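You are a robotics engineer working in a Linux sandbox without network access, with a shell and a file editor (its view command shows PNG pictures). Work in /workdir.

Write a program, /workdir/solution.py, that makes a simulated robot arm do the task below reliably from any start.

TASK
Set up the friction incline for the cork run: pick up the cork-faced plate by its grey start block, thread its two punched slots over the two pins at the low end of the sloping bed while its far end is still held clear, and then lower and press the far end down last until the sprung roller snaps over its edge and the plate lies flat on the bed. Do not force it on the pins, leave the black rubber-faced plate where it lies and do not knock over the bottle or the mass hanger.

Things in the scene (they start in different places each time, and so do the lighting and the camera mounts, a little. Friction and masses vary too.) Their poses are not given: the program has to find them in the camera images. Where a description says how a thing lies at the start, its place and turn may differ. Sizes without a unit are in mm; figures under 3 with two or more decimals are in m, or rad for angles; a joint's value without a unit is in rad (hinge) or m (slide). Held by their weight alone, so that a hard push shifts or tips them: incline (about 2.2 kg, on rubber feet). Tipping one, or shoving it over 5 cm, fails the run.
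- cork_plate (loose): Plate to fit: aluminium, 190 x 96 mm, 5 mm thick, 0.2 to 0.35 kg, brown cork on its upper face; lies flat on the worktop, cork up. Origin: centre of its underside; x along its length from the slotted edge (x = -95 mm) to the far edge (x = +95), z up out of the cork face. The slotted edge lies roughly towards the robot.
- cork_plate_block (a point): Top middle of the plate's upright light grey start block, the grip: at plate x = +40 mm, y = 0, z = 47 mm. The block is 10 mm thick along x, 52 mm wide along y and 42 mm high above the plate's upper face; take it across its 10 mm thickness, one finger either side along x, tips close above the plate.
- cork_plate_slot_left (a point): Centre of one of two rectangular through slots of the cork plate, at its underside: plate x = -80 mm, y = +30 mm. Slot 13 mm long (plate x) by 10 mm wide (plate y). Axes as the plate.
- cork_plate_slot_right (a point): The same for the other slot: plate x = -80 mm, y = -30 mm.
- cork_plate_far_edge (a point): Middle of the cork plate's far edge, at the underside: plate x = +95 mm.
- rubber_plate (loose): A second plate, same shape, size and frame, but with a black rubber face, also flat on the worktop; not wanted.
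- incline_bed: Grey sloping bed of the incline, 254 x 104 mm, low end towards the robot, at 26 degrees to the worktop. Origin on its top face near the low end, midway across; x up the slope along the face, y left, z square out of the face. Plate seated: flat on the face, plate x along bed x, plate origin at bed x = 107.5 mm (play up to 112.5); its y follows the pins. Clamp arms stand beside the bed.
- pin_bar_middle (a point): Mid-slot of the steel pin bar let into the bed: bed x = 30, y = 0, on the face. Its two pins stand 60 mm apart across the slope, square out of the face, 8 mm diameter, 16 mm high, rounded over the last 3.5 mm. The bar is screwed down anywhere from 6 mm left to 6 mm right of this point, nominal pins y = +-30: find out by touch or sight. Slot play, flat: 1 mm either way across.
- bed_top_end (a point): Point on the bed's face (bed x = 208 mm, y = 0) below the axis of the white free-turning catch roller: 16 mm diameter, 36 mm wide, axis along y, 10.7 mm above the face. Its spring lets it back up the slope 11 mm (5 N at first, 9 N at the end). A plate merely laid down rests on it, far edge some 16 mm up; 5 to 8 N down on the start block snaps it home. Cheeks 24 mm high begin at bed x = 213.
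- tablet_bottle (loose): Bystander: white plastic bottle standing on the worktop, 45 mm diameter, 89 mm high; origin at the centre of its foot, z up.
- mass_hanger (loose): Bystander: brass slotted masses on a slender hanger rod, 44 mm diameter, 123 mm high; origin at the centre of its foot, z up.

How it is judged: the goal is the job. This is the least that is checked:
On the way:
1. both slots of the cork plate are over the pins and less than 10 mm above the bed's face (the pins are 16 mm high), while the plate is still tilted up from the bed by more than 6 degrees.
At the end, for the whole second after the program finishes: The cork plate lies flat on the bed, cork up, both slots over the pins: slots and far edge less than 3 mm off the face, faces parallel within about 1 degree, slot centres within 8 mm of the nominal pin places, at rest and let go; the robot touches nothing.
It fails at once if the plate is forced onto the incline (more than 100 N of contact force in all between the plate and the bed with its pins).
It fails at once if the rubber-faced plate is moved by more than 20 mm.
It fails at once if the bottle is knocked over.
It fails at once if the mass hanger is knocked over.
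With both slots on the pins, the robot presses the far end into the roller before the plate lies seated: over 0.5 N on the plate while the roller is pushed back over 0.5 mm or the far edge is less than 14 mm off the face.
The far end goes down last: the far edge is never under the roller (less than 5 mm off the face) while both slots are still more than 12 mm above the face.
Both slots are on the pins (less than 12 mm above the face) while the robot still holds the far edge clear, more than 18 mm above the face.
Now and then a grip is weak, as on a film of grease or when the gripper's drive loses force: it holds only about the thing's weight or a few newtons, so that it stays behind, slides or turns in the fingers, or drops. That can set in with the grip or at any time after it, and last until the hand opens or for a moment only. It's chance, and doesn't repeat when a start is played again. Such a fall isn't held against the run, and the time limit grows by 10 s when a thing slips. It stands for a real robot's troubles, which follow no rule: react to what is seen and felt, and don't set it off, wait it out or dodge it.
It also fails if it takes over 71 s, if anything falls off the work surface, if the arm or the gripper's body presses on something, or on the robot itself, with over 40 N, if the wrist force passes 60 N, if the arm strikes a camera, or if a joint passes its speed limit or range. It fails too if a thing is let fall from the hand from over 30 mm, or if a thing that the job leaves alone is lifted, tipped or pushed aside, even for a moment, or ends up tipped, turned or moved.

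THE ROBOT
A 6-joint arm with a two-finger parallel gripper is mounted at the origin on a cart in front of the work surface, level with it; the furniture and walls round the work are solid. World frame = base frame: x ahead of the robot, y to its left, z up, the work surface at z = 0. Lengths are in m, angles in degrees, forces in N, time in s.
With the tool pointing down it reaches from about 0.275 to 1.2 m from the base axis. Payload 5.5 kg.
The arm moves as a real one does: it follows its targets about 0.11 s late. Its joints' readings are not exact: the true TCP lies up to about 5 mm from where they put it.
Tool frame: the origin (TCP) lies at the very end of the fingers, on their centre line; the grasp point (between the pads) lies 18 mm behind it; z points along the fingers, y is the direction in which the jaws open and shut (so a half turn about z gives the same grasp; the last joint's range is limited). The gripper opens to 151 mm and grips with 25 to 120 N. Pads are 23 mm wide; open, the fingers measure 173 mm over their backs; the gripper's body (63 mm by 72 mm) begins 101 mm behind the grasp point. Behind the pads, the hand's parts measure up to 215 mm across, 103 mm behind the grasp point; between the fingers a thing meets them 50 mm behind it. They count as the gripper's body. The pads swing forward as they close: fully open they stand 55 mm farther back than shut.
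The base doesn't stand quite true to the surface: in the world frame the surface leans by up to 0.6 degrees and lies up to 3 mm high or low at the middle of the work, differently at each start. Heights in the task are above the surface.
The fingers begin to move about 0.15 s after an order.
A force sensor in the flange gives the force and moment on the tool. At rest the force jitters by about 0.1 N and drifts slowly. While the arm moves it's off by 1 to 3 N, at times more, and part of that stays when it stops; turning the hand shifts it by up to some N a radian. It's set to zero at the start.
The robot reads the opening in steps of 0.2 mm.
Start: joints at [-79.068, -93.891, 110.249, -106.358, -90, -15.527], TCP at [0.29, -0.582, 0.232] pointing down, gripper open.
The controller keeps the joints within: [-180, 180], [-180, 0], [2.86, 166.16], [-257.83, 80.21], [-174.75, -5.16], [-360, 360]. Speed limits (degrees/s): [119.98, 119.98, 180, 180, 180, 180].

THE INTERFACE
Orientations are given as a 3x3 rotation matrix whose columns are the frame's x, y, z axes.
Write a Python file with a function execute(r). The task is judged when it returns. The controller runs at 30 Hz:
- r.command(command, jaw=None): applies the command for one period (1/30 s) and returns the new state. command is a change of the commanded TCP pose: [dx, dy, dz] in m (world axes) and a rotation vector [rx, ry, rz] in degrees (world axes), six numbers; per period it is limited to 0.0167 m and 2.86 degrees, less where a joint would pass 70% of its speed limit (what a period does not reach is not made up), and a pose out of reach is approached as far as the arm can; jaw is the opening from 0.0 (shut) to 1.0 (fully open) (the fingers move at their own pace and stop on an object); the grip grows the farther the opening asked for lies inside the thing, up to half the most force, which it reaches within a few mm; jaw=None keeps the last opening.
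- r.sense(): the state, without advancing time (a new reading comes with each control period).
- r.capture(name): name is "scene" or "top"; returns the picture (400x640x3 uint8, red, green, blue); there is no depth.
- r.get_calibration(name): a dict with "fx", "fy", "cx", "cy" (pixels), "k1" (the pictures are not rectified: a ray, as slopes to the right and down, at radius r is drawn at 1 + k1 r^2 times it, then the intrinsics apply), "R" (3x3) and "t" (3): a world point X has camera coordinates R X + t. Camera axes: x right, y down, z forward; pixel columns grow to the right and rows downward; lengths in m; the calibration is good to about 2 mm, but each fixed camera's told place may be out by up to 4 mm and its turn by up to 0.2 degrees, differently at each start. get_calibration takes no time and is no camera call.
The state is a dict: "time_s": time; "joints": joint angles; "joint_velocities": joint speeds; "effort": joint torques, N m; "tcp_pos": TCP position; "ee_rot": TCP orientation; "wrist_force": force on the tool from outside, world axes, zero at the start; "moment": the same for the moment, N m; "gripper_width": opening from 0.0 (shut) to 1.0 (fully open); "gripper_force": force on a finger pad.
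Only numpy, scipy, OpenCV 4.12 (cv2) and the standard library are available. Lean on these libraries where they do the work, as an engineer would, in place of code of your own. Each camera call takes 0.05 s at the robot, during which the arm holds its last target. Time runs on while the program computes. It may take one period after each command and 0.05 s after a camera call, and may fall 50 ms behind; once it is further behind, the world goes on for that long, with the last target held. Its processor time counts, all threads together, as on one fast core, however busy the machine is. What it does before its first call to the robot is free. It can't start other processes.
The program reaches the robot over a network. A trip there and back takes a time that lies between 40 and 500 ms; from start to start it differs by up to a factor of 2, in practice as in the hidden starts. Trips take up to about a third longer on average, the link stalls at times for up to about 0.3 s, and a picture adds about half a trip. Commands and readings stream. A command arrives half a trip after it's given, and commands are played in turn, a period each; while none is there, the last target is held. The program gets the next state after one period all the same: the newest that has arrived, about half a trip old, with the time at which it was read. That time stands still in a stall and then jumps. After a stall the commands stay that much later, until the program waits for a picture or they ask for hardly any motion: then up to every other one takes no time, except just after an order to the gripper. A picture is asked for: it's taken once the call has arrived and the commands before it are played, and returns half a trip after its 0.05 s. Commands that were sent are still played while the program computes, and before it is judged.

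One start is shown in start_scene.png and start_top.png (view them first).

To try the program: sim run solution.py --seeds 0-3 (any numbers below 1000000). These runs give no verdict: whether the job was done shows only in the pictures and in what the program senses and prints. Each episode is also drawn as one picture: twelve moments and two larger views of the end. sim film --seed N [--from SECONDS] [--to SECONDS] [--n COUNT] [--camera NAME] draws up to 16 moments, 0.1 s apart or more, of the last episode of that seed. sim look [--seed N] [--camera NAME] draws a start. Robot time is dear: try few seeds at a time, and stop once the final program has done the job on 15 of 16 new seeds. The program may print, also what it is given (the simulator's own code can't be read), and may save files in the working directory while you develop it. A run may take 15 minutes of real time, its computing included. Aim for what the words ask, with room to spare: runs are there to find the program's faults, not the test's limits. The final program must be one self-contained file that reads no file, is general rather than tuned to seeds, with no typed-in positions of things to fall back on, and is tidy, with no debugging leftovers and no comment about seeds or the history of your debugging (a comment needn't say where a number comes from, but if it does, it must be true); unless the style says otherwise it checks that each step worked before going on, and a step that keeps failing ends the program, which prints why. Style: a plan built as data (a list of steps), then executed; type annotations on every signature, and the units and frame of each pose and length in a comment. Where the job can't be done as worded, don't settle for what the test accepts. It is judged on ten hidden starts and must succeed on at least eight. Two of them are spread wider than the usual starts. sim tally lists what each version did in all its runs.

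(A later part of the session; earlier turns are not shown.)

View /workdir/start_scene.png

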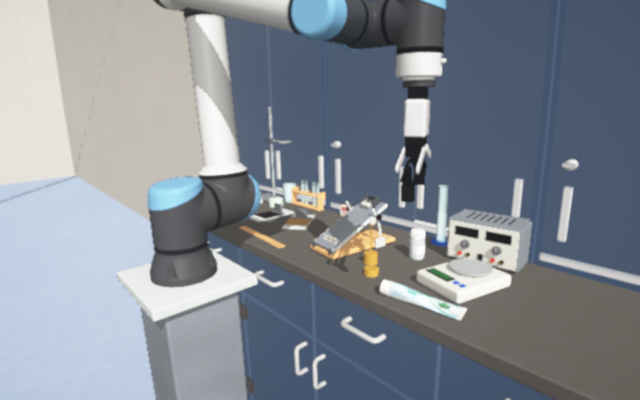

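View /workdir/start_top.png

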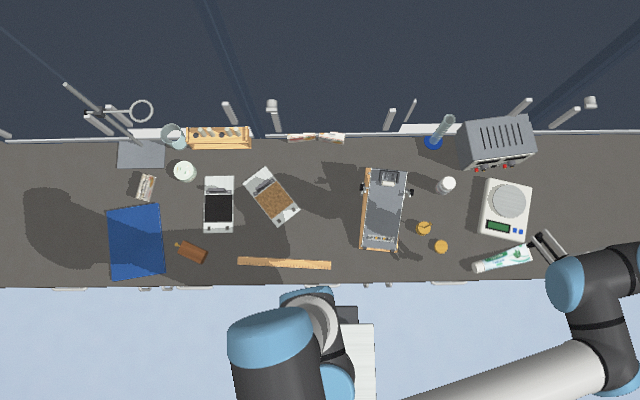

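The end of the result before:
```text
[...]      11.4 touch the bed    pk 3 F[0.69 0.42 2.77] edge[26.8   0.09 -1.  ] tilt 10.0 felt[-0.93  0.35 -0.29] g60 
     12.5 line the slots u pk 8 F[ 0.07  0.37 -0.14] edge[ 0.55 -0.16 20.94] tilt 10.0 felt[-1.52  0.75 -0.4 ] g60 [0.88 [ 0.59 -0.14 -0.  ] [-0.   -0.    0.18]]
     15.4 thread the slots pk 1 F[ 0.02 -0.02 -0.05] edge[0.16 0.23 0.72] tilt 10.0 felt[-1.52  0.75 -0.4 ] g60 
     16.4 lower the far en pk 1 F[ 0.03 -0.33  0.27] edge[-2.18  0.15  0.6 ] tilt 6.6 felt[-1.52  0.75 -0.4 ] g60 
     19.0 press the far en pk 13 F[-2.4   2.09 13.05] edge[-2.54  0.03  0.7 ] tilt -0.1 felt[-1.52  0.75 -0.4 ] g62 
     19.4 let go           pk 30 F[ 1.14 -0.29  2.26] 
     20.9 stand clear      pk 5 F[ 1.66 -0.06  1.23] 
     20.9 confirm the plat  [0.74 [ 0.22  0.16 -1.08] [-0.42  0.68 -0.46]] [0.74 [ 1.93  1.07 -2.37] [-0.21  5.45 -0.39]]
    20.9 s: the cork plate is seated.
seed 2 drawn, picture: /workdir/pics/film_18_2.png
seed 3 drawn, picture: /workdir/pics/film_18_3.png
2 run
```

```bash
cd /workdir; cat > lg.py <<'E'
import pickle,sys,numpy as np
np.set_printoptions(suppress=True,linewidth=200,precision=2)
LOG,PICS,c=pickle.load(open(f'd/run{sys.argv[1]}.pk','rb'))
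rs=[tuple(map(float,a.split('-'))) for a in sys.argv[2:]]
for L in LOG:
    t=L['time_s']
    if any(a<=t<=b for a,b in rs):
        R=L['ee_rot']; print(f"{t:.2f}",L['step'][:8],L['tcp_pos']*1e3,(L['tcp_pos']-L['gp'])@R*1e3,L['wrist_force']@R,L['moment']@R,round(L['gripper_width']*151,1),round(L['gripper_force'],1))
E
python3 lg.py 514708 4.6-5.9; echo;  python3 lg.py 516965 16.4-19.7
```

View /workdir/pics/film_18_2.png

```text
4.62 straddle [581.19  81.02   4.17] [-0.01  0.03 -1.28] [0.43 0.15 0.04] [ 0.03 -0.   -0.  ] 40.1 0.0
4.65 straddle [581.21  81.02   3.98] [-0.01  0.01 -1.37] [ 0.14  0.04 -0.11] [ 0.02 -0.    0.  ] 40.1 0.0
4.68 straddle [581.22  81.02   3.75] [ 0.    0.   -1.42] [ 0.26 -0.06 -0.02] [0.03 0.01 0.  ] 40.1 0.0
4.72 straddle [581.22  81.02   3.51] [-0.   -0.   -1.45] [0.05 0.13 0.06] [ 0.02  0.01 -0.  ] 40.1 0.0
4.75 straddle [581.23  81.02   3.24] [-0.   -0.   -1.19] [ 0.35 -0.06  0.05] [ 0.03  0.01 -0.02] 40.1 0.0
4.78 straddle [581.22  81.02   2.97] [ 0.  -0.  -1.2] [0.49 0.13 0.08] [ 0.02  0.01 -0.01] 40.1 0.0
4.82 straddle [581.22  81.02   2.7 ] [-0.   0.  -1.2] [-0.09  0.16  0.02] [ 0.01 -0.   -0.01] 40.1 0.0
4.85 straddle [581.21  81.02   2.44] [-0.    0.01 -1.22] [-0.12  0.09  0.38] [0.03 0.01 0.01] 40.1 0.0
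4.88 straddle [581.19  81.02   2.23] [-0.01  0.03 -1.28] [ 0.08  0.15 -0.04] [ 0.01  0.02 -0.  ] 40.1 0.0
4.92 straddle [581.21  81.02   2.03] [-0.    0.02 -1.36] [ 0.1   0.28 -0.06] [-0.    0.    0.01] 40.1 0.2
4.95 straddle [581.29  81.02   1.87] [ 0.01 -0.07 -1.48] [-1.36  2.86 -7.57] [-0.74 -0.47 -0.02] 40.1 3.8
4.98 straddle [581.47  80.99   1.8 ] [ 0.08 -0.16  5.58] [ -1.13   3.66 -11.35] [-1.02 -0.44 -0.02] 40.1 5.9
5.02 straddle [581.69  80.95   1.73] [ 0.18 -0.36  5.64] [ -1.17   4.26 -15.14] [-1.27 -0.56 -0.02] 40.1 7.8
5.05 straddle [581.92  80.92   1.67] [ 0.27 -0.57  5.71] [ -1.3    5.05 -18.93] [-1.54 -0.67 -0.04] 40.1 9.7
5.08 straddle [581.93  80.9    2.03] [ 0.29 -0.57  5.34] [ 1.9  -0.35 -0.79] [-0.02  0.35  0.03] 40.1 1.4
5.12 straddle [581.3   80.98   3.3 ] [0.05 0.   4.08] [0.45 0.25 0.89] [-0.12 -0.08 -0.01] 40.1 0.0
5.15 straddle [581.23  81.02   4.95] [-0.01  0.06  2.42] [ 0.33 -0.02 -0.35] [-0.   -0.01  0.  ] 40.1 0.0
5.18 straddle [581.4   81.01   6.18] [ 0.04 -0.1   1.2 ] [ 0.49 -0.02 -0.13] [0.05 0.01 0.  ] 40.1 0.0
5.22 straddle [581.5   80.99   6.87] [ 0.08 -0.19  0.5 ] [0.47 0.1  0.16] [ 0.04  0.   -0.  ] 40.1 0.0
5.25 grip the [581.48  81.01   7.2 ] [ 0.07 -0.18  0.17] [ 0.33 -0.08  0.34] [ 0.04 -0.   -0.  ] 40.1 0.0
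5.28 grip the [581.44  81.01   7.34] [ 0.06 -0.14  0.03] [ 0.28 -0.16  0.86] [0.02 0.02 0.  ] 40.1 0.0
5.32 grip the [581.43  81.01   7.4 ] [ 0.05 -0.12 -0.03] [ 0.38 -0.01  0.45] [ 0.02 -0.   -0.  ] 40.1 0.0
5.35 grip the [581.36  81.02   7.4 ] [ 0.02 -0.07 -0.03] [ 0.17 -0.32  0.77] [ 0.02 -0.   -0.  ] 40.1 0.0
5.38 grip the [581.33  81.02   7.4 ] [ 0.01 -0.03 -0.03] [ 0.35 -0.15  0.72] [ 0.02 -0.    0.  ] 40.1 0.0
5.42 grip the [581.31  81.02   7.39] [ 0.01 -0.02 -0.02] [ 0.31 -0.02  0.71] [ 0.02 -0.01 -0.  ] 40.1 0.0
5.45 grip the [581.3   81.02   7.39] [ 0.   -0.01 -0.01] [ 0.21 -0.17  0.57] [ 0.03 -0.01  0.01] 39.4 0.0
5.48 grip the [581.29  81.02   7.38] [ 0.    0.   -0.01] [ 0.43 -0.08  0.71] [ 0.03  0.02 -0.  ] 35.0 0.0
5.52 grip the [581.29  81.03   7.38] [-0.    0.01 -0.  ] [-0.01 -0.2   0.74] [0.04 0.01 0.02] 29.7 0.0
5.55 grip the [581.28  81.03   7.37] [-0.01  0.01  0.  ] [ 0.4  -0.11  0.75] [ 0.02 -0.01  0.  ] 24.3 0.0
5.58 grip the [581.28  81.02   7.37] [-0.    0.01 -0.  ] [ 0.25 -0.17  0.76] [0.03 0.   0.01] 19.0 0.0
5.62 grip the [581.33  81.04   7.39] [-0.01 -0.04 -0.02] [-1.18 -5.64 -1.07] [ 1.59 -0.38  0.01] 13.7 1.1
5.65 grip the [581.41  80.99   7.48] [ 0.06 -0.11 -0.1 ] [ -3.84  11.47 -37.19] [-3.57 -1.64  0.08] 8.9 35.6
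5.68 grip the [581.87  80.94   7.87] [ 0.24 -0.53 -0.49] [-0.47  0.97 -5.08] [-0.26 -0.37  0.  ] 7.7 60.9
5.72 grip the [581.84  80.95   7.84] [ 0.22 -0.51 -0.47] [-0.03  0.66 -6.8 ] [-0.17 -0.14  0.01] 7.7 61.1
5.75 carry th [581.85  80.95   7.85] [ 0.23 -0.51 -0.46] [-0.06  0.53 -6.48] [-0.15 -0.13  0.01] 7.7 61.1
5.78 carry th [581.85  80.95   7.85] [ 0.23 -0.51 -0.42] [ 0.08  0.51 -6.37] [-0.16 -0.13  0.02] 7.7 61.1
5.82 carry th [581.84  80.95   7.84] [ 0.23 -0.51 -0.22] [ 0.02  0.44 -6.56] [-0.16 -0.14  0.  ] 7.7 61.1
5.85 carry th [581.84  80.95   7.84] [ 0.23 -0.51  0.45] [-0.11  0.41 -6.18] [-0.15 -0.13  0.01] 7.7 61.1
5.88 carry th [581.84  80.95   7.85] [ 0.22 -0.5   2.22] [-0.09  0.18 -5.8 ] [-0.06 -0.08  0.  ] 7.7 61.0

16.42 press th [ 561.77 -132.94  121.87] [-0.09  0.31 -0.7 ] [ 1.32  1.92 -0.04] [-2.16  0.01 -0.04] 7.7 60.4
16.45 press th [ 561.78 -132.92  121.77] [-0.11  0.38 -0.89] [1.21 2.2  0.04] [-2.18 -0.02 -0.04] 7.7 60.5
16.48 press th [ 561.82 -132.91  121.6 ] [-0.12  0.45 -1.  ] [ 1.32  1.92 -0.11] [-2.19 -0.04 -0.03] 7.7 60.5
16.52 press th [ 561.93 -132.94  121.45] [-0.11  0.45 -1.08] [1.33 1.9  0.12] [-2.19 -0.07 -0.02] 7.7 60.5
16.55 press th [ 562.06 -132.97  121.26] [-0.11  0.45 -1.12] [1.36 1.78 0.29] [-2.17 -0.04 -0.02] 7.7 60.5
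16.58 press th [ 562.21 -133.01  121.06] [-0.1   0.44 -1.14] [1.17 2.1  0.13] [-2.16 -0.02 -0.02] 7.7 60.5
16.62 press th [ 562.36 -133.05  120.85] [-0.09  0.44 -1.15] [1.03 2.61 0.19] [-2.15 -0.04 -0.02] 7.7 60.4
16.65 press th [ 562.51 -133.08  120.64] [-0.09  0.43 -1.16] [1.31 2.08 0.23] [-2.15 -0.01 -0.01] 7.7 60.4
16.68 press th [ 562.67 -133.11  120.42] [-0.09  0.42 -1.16] [1.36 2.52 0.44] [-2.13 -0.03 -0.03] 7.7 60.4
16.72 press th [ 562.82 -133.14  120.2 ] [-0.09  0.42 -1.16] [1.52 2.13 0.35] [-2.12 -0.04 -0.04] 7.7 60.4
16.75 press th [ 562.98 -133.17  119.98] [-0.09  0.42 -1.16] [1.58 2.18 0.06] [-2.11 -0.04 -0.03] 7.7 60.4
16.78 press th [ 563.13 -133.19  119.75] [-0.09  0.41 -1.16] [1.75 2.38 0.3 ] [-2.09 -0.04 -0.04] 7.7 60.4
16.79 press th [ 563.17 -133.2   119.7 ] [-0.09  0.41 -1.37] [1.57 2.16 0.42] [-2.09 -0.04 -0.03] 7.7 60.4
16.79 press th [ 563.17 -133.2   119.7 ] [-0.09  0.42 -1.64] [1.57 2.16 0.42] [-2.09 -0.04 -0.03] 7.7 60.4
16.79 press th [ 563.17 -133.2   119.7 ] [-0.09  0.43 -1.91] [1.57 2.16 0.42] [-2.09 -0.04 -0.03] 7.7 60.4
16.79 press th [ 563.17 -133.2   119.7 ] [-0.09  0.44 -2.18] [1.57 2.16 0.42] [-2.09 -0.04 -0.03] 7.7 60.4
16.95 press th [ 563.77 -133.34  118.82] [-0.06  0.4  -1.38] [ 0.8   5.06 -6.57] [-3.26 -0.29 -0.02] 7.7 61.6
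16.98 press th [ 563.8  -133.36  118.76] [-0.05  0.39 -1.58] [ 0.79  5.85 -7.07] [-3.45 -0.24 -0.04] 7.7 61.7
17.02 press th [ 563.78 -133.35  118.7 ] [-0.05  0.42 -1.81] [ 0.97  5.89 -7.35] [-3.55 -0.15 -0.06] 7.7 61.7
17.05 press th [ 563.76 -133.32  118.55] [-0.07  0.49 -1.96] [ 1.1   6.46 -7.62] [-3.68 -0.1  -0.04] 7.7 61.7
17.08 press th [ 563.77 -133.31  118.35] [-0.09  0.54 -2.05] [ 0.58  6.55 -7.18] [-3.72 -0.12 -0.05] 7.7 61.7
17.12 press th [ 563.85 -133.32  118.15] [-0.08  0.54 -2.11] [ 0.57  6.68 -6.38] [-3.77 -0.11 -0.04] 7.7 61.5
17.15 press th [ 563.95 -133.34  117.92] [-0.07  0.54 -2.12] [ 1.01  7.19 -6.33] [-3.83 -0.08 -0.04] 7.7 61.5
17.18 press th [ 564.06 -133.36  117.67] [-0.07  0.53 -2.12] [ 1.49  7.45 -5.56] [-3.89 -0.06 -0.03] 7.7 61.4
17.22 press th [ 564.16 -133.36  117.39] [-0.08  0.55 -2.09] [ 1.04  7.31 -4.63] [-3.96 -0.02 -0.05] 7.7 61.2
17.25 press th [ 564.24 -133.36  117.09] [-0.1   0.58 -2.06] [ 1.23  7.3  -3.7 ] [-4.05  0.01 -0.03] 7.7 61.1
17.28 press th [ 564.32 -133.34  116.78] [-0.13  0.64 -2.02] [ 1.4   7.33 -3.32] [-4.1   0.04 -0.03] 7.7 61.0
17.32 press th [ 564.39 -133.34  116.46] [-0.14  0.7  -1.98] [ 1.18  7.49 -2.78] [-4.14  0.09 -0.01] 7.7 60.9
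17.35 press th [ 564.46 -133.33  116.15] [-0.16  0.76 -1.95] [ 0.99  7.82 -2.17] [-4.2   0.13 -0.01] 7.7 60.8
17.38 press th [ 564.52 -133.33  115.84] [-0.18  0.81 -1.91] [ 1.37  7.95 -1.72] [-4.18  0.16 -0.01] 7.7 60.7
17.42 press th [ 564.61 -133.33  115.57] [-0.19  0.83 -1.89] [ 1.64  7.41 -1.03] [-4.05  0.2  -0.01] 7.7 60.7
17.45 press th [ 564.72 -133.35  115.32] [-0.19  0.82 -1.89] [ 1.63  7.15 -0.32] [-3.93  0.21 -0.01] 7.7 60.6
17.48 press th [ 564.83 -133.37  115.08] [-0.19  0.8  -1.9 ] [ 1.83  6.79 -0.01] [-3.81  0.2  -0.02] 7.7 60.6
17.52 press th [ 564.95 -133.4   114.85] [-0.2   0.78 -1.91] [ 1.79  6.27 -0.23] [-3.7   0.2  -0.01] 7.7 60.5
17.55 press th [ 565.06 -133.42  114.62] [-0.2   0.77 -1.92] [ 1.64  6.14 -0.07] [-3.6   0.2  -0.02] 7.7 60.5
17.58 press th [ 565.18 -133.44  114.39] [-0.2   0.76 -1.93] [1.89 5.58 0.12] [-3.5   0.18 -0.02] 7.7 60.5
17.62 press th [ 565.3  -133.47  114.17] [-0.2   0.74 -1.95] [ 1.92  5.18 -0.  ] [-3.39  0.16 -0.02] 7.7 60.5
17.65 press th [ 565.41 -133.49  113.94] [-0.21  0.74 -1.69] [1.84 5.08 0.12] [-3.29  0.15 -0.01] 7.7 60.5
17.68 press th [ 565.53 -133.51  113.72] [-0.2   0.72 -1.43] [1.71 5.33 0.22] [-3.21  0.13 -0.01] 7.7 60.5
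17.72 press th [ 565.65 -133.54  113.5 ] [-0.2   0.7  -1.18] [1.68 4.91 0.  ] [-3.14  0.08 -0.02] 7.7 60.5
17.75 press th [ 565.77 -133.57  113.28] [-0.2   0.67 -0.92] [1.55 5.22 0.26] [-3.08  0.08 -0.03] 7.7 60.5
17.78 press th [ 565.89 -133.6   113.06] [-0.19  0.66 -0.67] [ 1.45  5.05 -0.38] [-3.03  0.05 -0.02] 7.7 60.5
17.82 press th [ 566.   -133.63  112.83] [-0.18  0.64 -0.4 ] [ 1.42  4.38 -0.16] [-2.97  0.06 -0.04] 7.7 60.5
17.85 press th [ 566.13 -133.67  112.62] [-0.17  0.62 -0.16] [ 1.29  4.34 -0.37] [-2.94 -0.   -0.03] 7.7 60.5
17.88 press th [ 566.23 -133.7   112.44] [-0.16  0.6   0.04] [1.23 4.44 0.  ] [-2.94 -0.04 -0.03] 7.7 60.5
17.92 press th [ 566.28 -133.71  112.35] [-0.16  0.59 -0.02] [ 1.48  4.25 -0.22] [-2.88 -0.04 -0.03] 7.7 60.5
17.95 press th [ 566.33 -133.73  112.34] [-0.15  0.55 -0.17] [ 1.36  4.06 -0.22] [-2.74 -0.02 -0.02] 7.7 60.5
17.98 press th [ 566.34 -133.73  112.3 ] [-0.15  0.56 -0.31] [ 1.22  3.68 -0.52] [-2.6   0.   -0.03] 7.7 60.6
18.02 press th [ 566.36 -133.73  112.25] [-0.15  0.58 -0.43] [ 1.62  3.43 -0.73] [-2.53  0.02 -0.04] 7.7 60.6
18.05 press th [ 566.38 -133.73  112.15] [-0.16  0.61 -0.51] [ 1.26  3.13 -0.64] [-2.51 -0.04 -0.01] 7.7 60.6
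18.08 press th [ 566.44 -133.74  112.  ] [-0.15  0.64 -0.53] [ 0.96  3.26 -0.51] [-2.55 -0.09 -0.03] 7.7 60.6
18.12 press th [ 566.51 -133.76  111.84] [-0.15  0.66 -0.54] [ 0.84  3.24 -0.25] [-2.57 -0.12 -0.03] 7.7 60.5
18.15 press th [ 566.58 -133.77  111.71] [-0.15  0.66 -0.56] [0.93 3.45 0.03] [-2.55 -0.11 -0.01] 7.7 60.5
18.18 press th [ 566.67 -133.79  111.58] [-0.15  0.65 -0.58] [ 0.96  3.03 -0.  ] [-2.53 -0.11 -0.02] 7.7 60.5
18.22 press th [ 566.76 -133.8   111.43] [-0.15  0.65 -0.58] [ 0.82  2.93 -0.  ] [-2.5  -0.1  -0.02] 7.7 60.5
18.25 press th [ 566.85 -133.82  111.28] [-0.16  0.65 -0.59] [0.7  2.83 0.02] [-2.46 -0.09 -0.01] 7.7 60.4
18.28 press th [ 566.94 -133.84  111.13] [-0.16  0.65 -0.59] [0.68 2.83 0.35] [-2.43 -0.09 -0.03] 7.7 60.4
18.32 press th [ 567.03 -133.85  110.97] [-0.16  0.65 -0.59] [0.74 2.61 0.89] [-2.38 -0.1  -0.01] 7.7 60.4
18.35 press th [ 567.13 -133.87  110.83] [-0.16  0.63 -0.59] [0.99 2.52 1.07] [-2.33 -0.07 -0.01] 7.7 60.3
18.38 press th [ 567.21 -133.88  110.67] [-0.16  0.64 -0.59] [1.06 2.38 1.14] [-2.3  -0.09 -0.02] 7.7 60.3
18.42 press th [ 567.3  -133.9   110.51] [-0.16  0.64 -0.58] [1.13 2.81 1.36] [-2.24 -0.07 -0.02] 7.7 60.3
18.45 press th [ 567.4  -133.92  110.36] [-0.16  0.63 -0.59] [0.82 2.42 1.55] [-2.22 -0.06 -0.03] 7.7 60.2
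18.48 press th [ 567.49 -133.93  110.21] [-0.16  0.62 -0.58] [0.85 2.38 2.08] [-2.16 -0.05 -0.03] 7.7 60.2
18.52 press th [ 567.58 -133.95  110.06] [-0.17  0.62 -0.58] [0.63 2.43 2.52] [-2.11 -0.06 -0.01] 7.7 60.1
18.55 press th [ 567.67 -133.97  109.9 ] [-0.16  0.62 -0.58] [0.74 2.49 2.83] [-2.06 -0.05 -0.02] 7.7 60.1
18.58 press th [ 567.76 -133.99  109.75] [-0.16  0.62 -0.58] [0.84 2.12 2.74] [-2.02 -0.05 -0.02] 7.7 60.0
18.62 press th [ 567.85 -134.    109.59] [-0.17  0.61 -0.58] [1.21 2.1  3.1 ] [-1.95 -0.04 -0.03] 7.7 60.0
18.65 press th [ 567.93 -134.01  109.43] [-0.17  0.62 -0.57] [1.12 1.55 3.46] [-1.89 -0.02 -0.03] 7.7 59.9
18.68 press th [ 568.03 -134.03  109.28] [-0.17  0.61 -0.57] [1.27 1.12 3.94] [-1.82 -0.02 -0.04] 7.7 59.9
18.72 press th [ 568.12 -134.04  109.12] [-0.17  0.61 -0.57] [0.99 1.14 3.22] [-1.7  -0.06 -0.01] 7.7 59.9
18.75 press th [ 568.24 -134.08  109.02] [-0.16  0.55 -0.6 ] [1.14 1.66 2.51] [-1.89 -0.01 -0.03] 7.7 60.2
18.78 press th [ 568.32 -134.12  108.87] [-0.14  0.55 -0.6 ] [0.97 1.92 2.13] [-1.96  0.04 -0.03] 7.7 60.2
18.82 press th [ 568.39 -134.14  108.71] [-0.13  0.56 -0.6 ] [1.05 2.09 1.88] [-1.99  0.05 -0.05] 7.7 60.2
18.85 press th [ 568.48 -134.16  108.56] [-0.13  0.56 -0.61] [1.08 2.19 1.78] [-1.98  0.04 -0.04] 7.7 60.2
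18.88 press th [ 568.57 -134.18  108.41] [-0.13  0.54 -0.61] [1.11 2.36 1.67] [-1.95 -0.02 -0.03] 7.7 60.3
18.92 press th [ 568.67 -134.19  108.27] [-0.13  0.53 -0.62] [0.91 2.35 0.96] [-1.85 -0.05 -0.02] 7.7 60.3
18.95 press th [ 568.79 -134.23  108.18] [-0.11  0.46 -0.66] [-0.06  5.09 -8.38] [-2.87 -0.33 -0.02] 7.7 62.0
18.97 let go [ 568.86 -134.27  108.17] [-0.09  0.4  -0.62] [ -0.56   6.57 -12.73] [-3.42 -0.53 -0.03] 7.7 62.7
18.97 let go [ 568.86 -134.27  108.17] [-0.09  0.4  -0.62] [ -0.56   6.57 -12.73] [-3.42 -0.53 -0.03] 7.7 62.7
18.97 let go [ 568.86 -134.27  108.17] [-0.09  0.4  -0.62] [ -0.56   6.57 -12.73] [-3.42 -0.53 -0.03] 7.7 62.7
18.97 let go [ 568.86 -134.27  108.17] [-0.09  0.4  -0.62] [ -0.56   6.57 -12.73] [-3.42 -0.53 -0.03] 7.7 62.7
18.97 let go [ 568.86 -134.27  108.17] [-0.09  0.4  -0.62] [ -0.56   6.57 -12.73] [-3.42 -0.53 -0.03] 7.7 62.7
19.15 let go [ 569.45 -134.61  108.29] [ 0.13 -0.23 -0.45] [ -2.11  14.29 -34.1 ] [-6.15 -1.33 -0.01] 7.7 66.3
19.18 let go [ 569.47 -134.61  108.29] [ 0.13 -0.25 -0.44] [ -2.25  14.47 -34.21] [-6.17 -1.34 -0.01] 7.7 66.3
19.22 let go [ 569.48 -134.62  108.28] [ 0.13 -0.25 -0.43] [ -2.17  14.46 -34.16] [-6.17 -1.34 -0.02] 7.7 66.4
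19.25 let go [ 569.48 -134.61  108.29] [ 0.13 -0.26 -0.43] [ -2.29  14.47 -34.45] [-6.18 -1.37 -0.03] 7.7 66.4
19.28 let go [ 569.49 -134.61  108.29] [ 0.12 -0.27 -0.43] [ -2.48  14.57 -34.43] [-6.16 -1.4  -0.01] 7.7 66.4
19.32 let go [ 569.5 -134.6  108.3] [ 0.11 -0.27 -0.43] [ -2.57  14.12 -34.34] [-6.12 -1.46 -0.  ] 7.7 66.4
19.35 let go [ 569.46 -134.52  108.15] [ 0.05 -0.17 -0.32] [ 0.91  1.89 -0.95] [-1.56 -0.14 -0.04] 10.4 0.8
19.38 let go [ 569.47 -134.48  107.99] [ 0.   -0.1  -0.18] [ 1.24  1.11 -0.66] [-1.39 -0.01 -0.02] 15.5 0.0
19.42 let go [ 569.47 -134.47  107.91] [-0.01 -0.06 -0.1 ] [ 1.26  1.18 -0.9 ] [-1.38 -0.01 -0.03] 20.8 0.0
19.45 let go [ 569.46 -134.47  107.86] [-0.   -0.03 -0.06] [ 1.15  0.97 -1.06] [-1.37 -0.   -0.03] 26.1 0.0
19.48 let go [ 569.46 -134.48  107.83] [ 0.   -0.02 -0.04] [ 1.08  1.25 -1.02] [-1.37 -0.01 -0.02] 31.4 0.0
19.52 let go [ 569.45 -134.48  107.81] [ 0.   -0.   -0.02] [ 1.14  0.98 -1.05] [-1.38 -0.01 -0.04] 36.7 0.0
19.55 let go [ 569.46 -134.48  107.81] [ 0.   -0.01 -0.02] [ 1.21  1.11 -1.09] [-1.37 -0.01 -0.02] 39.6 0.0
19.58 stand cl [ 569.46 -134.48  107.8 ] [ 0.01 -0.   -0.  ] [ 1.05  1.19 -1.12] [-1.38 -0.01 -0.03] 40.1 0.0
19.62 stand cl [ 569.45 -134.48  107.79] [0.   0.   0.04] [ 1.27  1.26 -1.06] [-1.36 -0.02 -0.02] 40.1 0.0
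19.65 stand cl [ 569.45 -134.48  107.79] [0.01 0.   0.24] [ 1.14  1.08 -0.87] [-1.37  0.   -0.03] 40.1 0.0
19.68 stand cl [ 569.46 -134.48  107.79] [0.01 0.   0.92] [ 1.19  1.16 -1.1 ] [-1.38 -0.01 -0.03] 40.1 0.0
```

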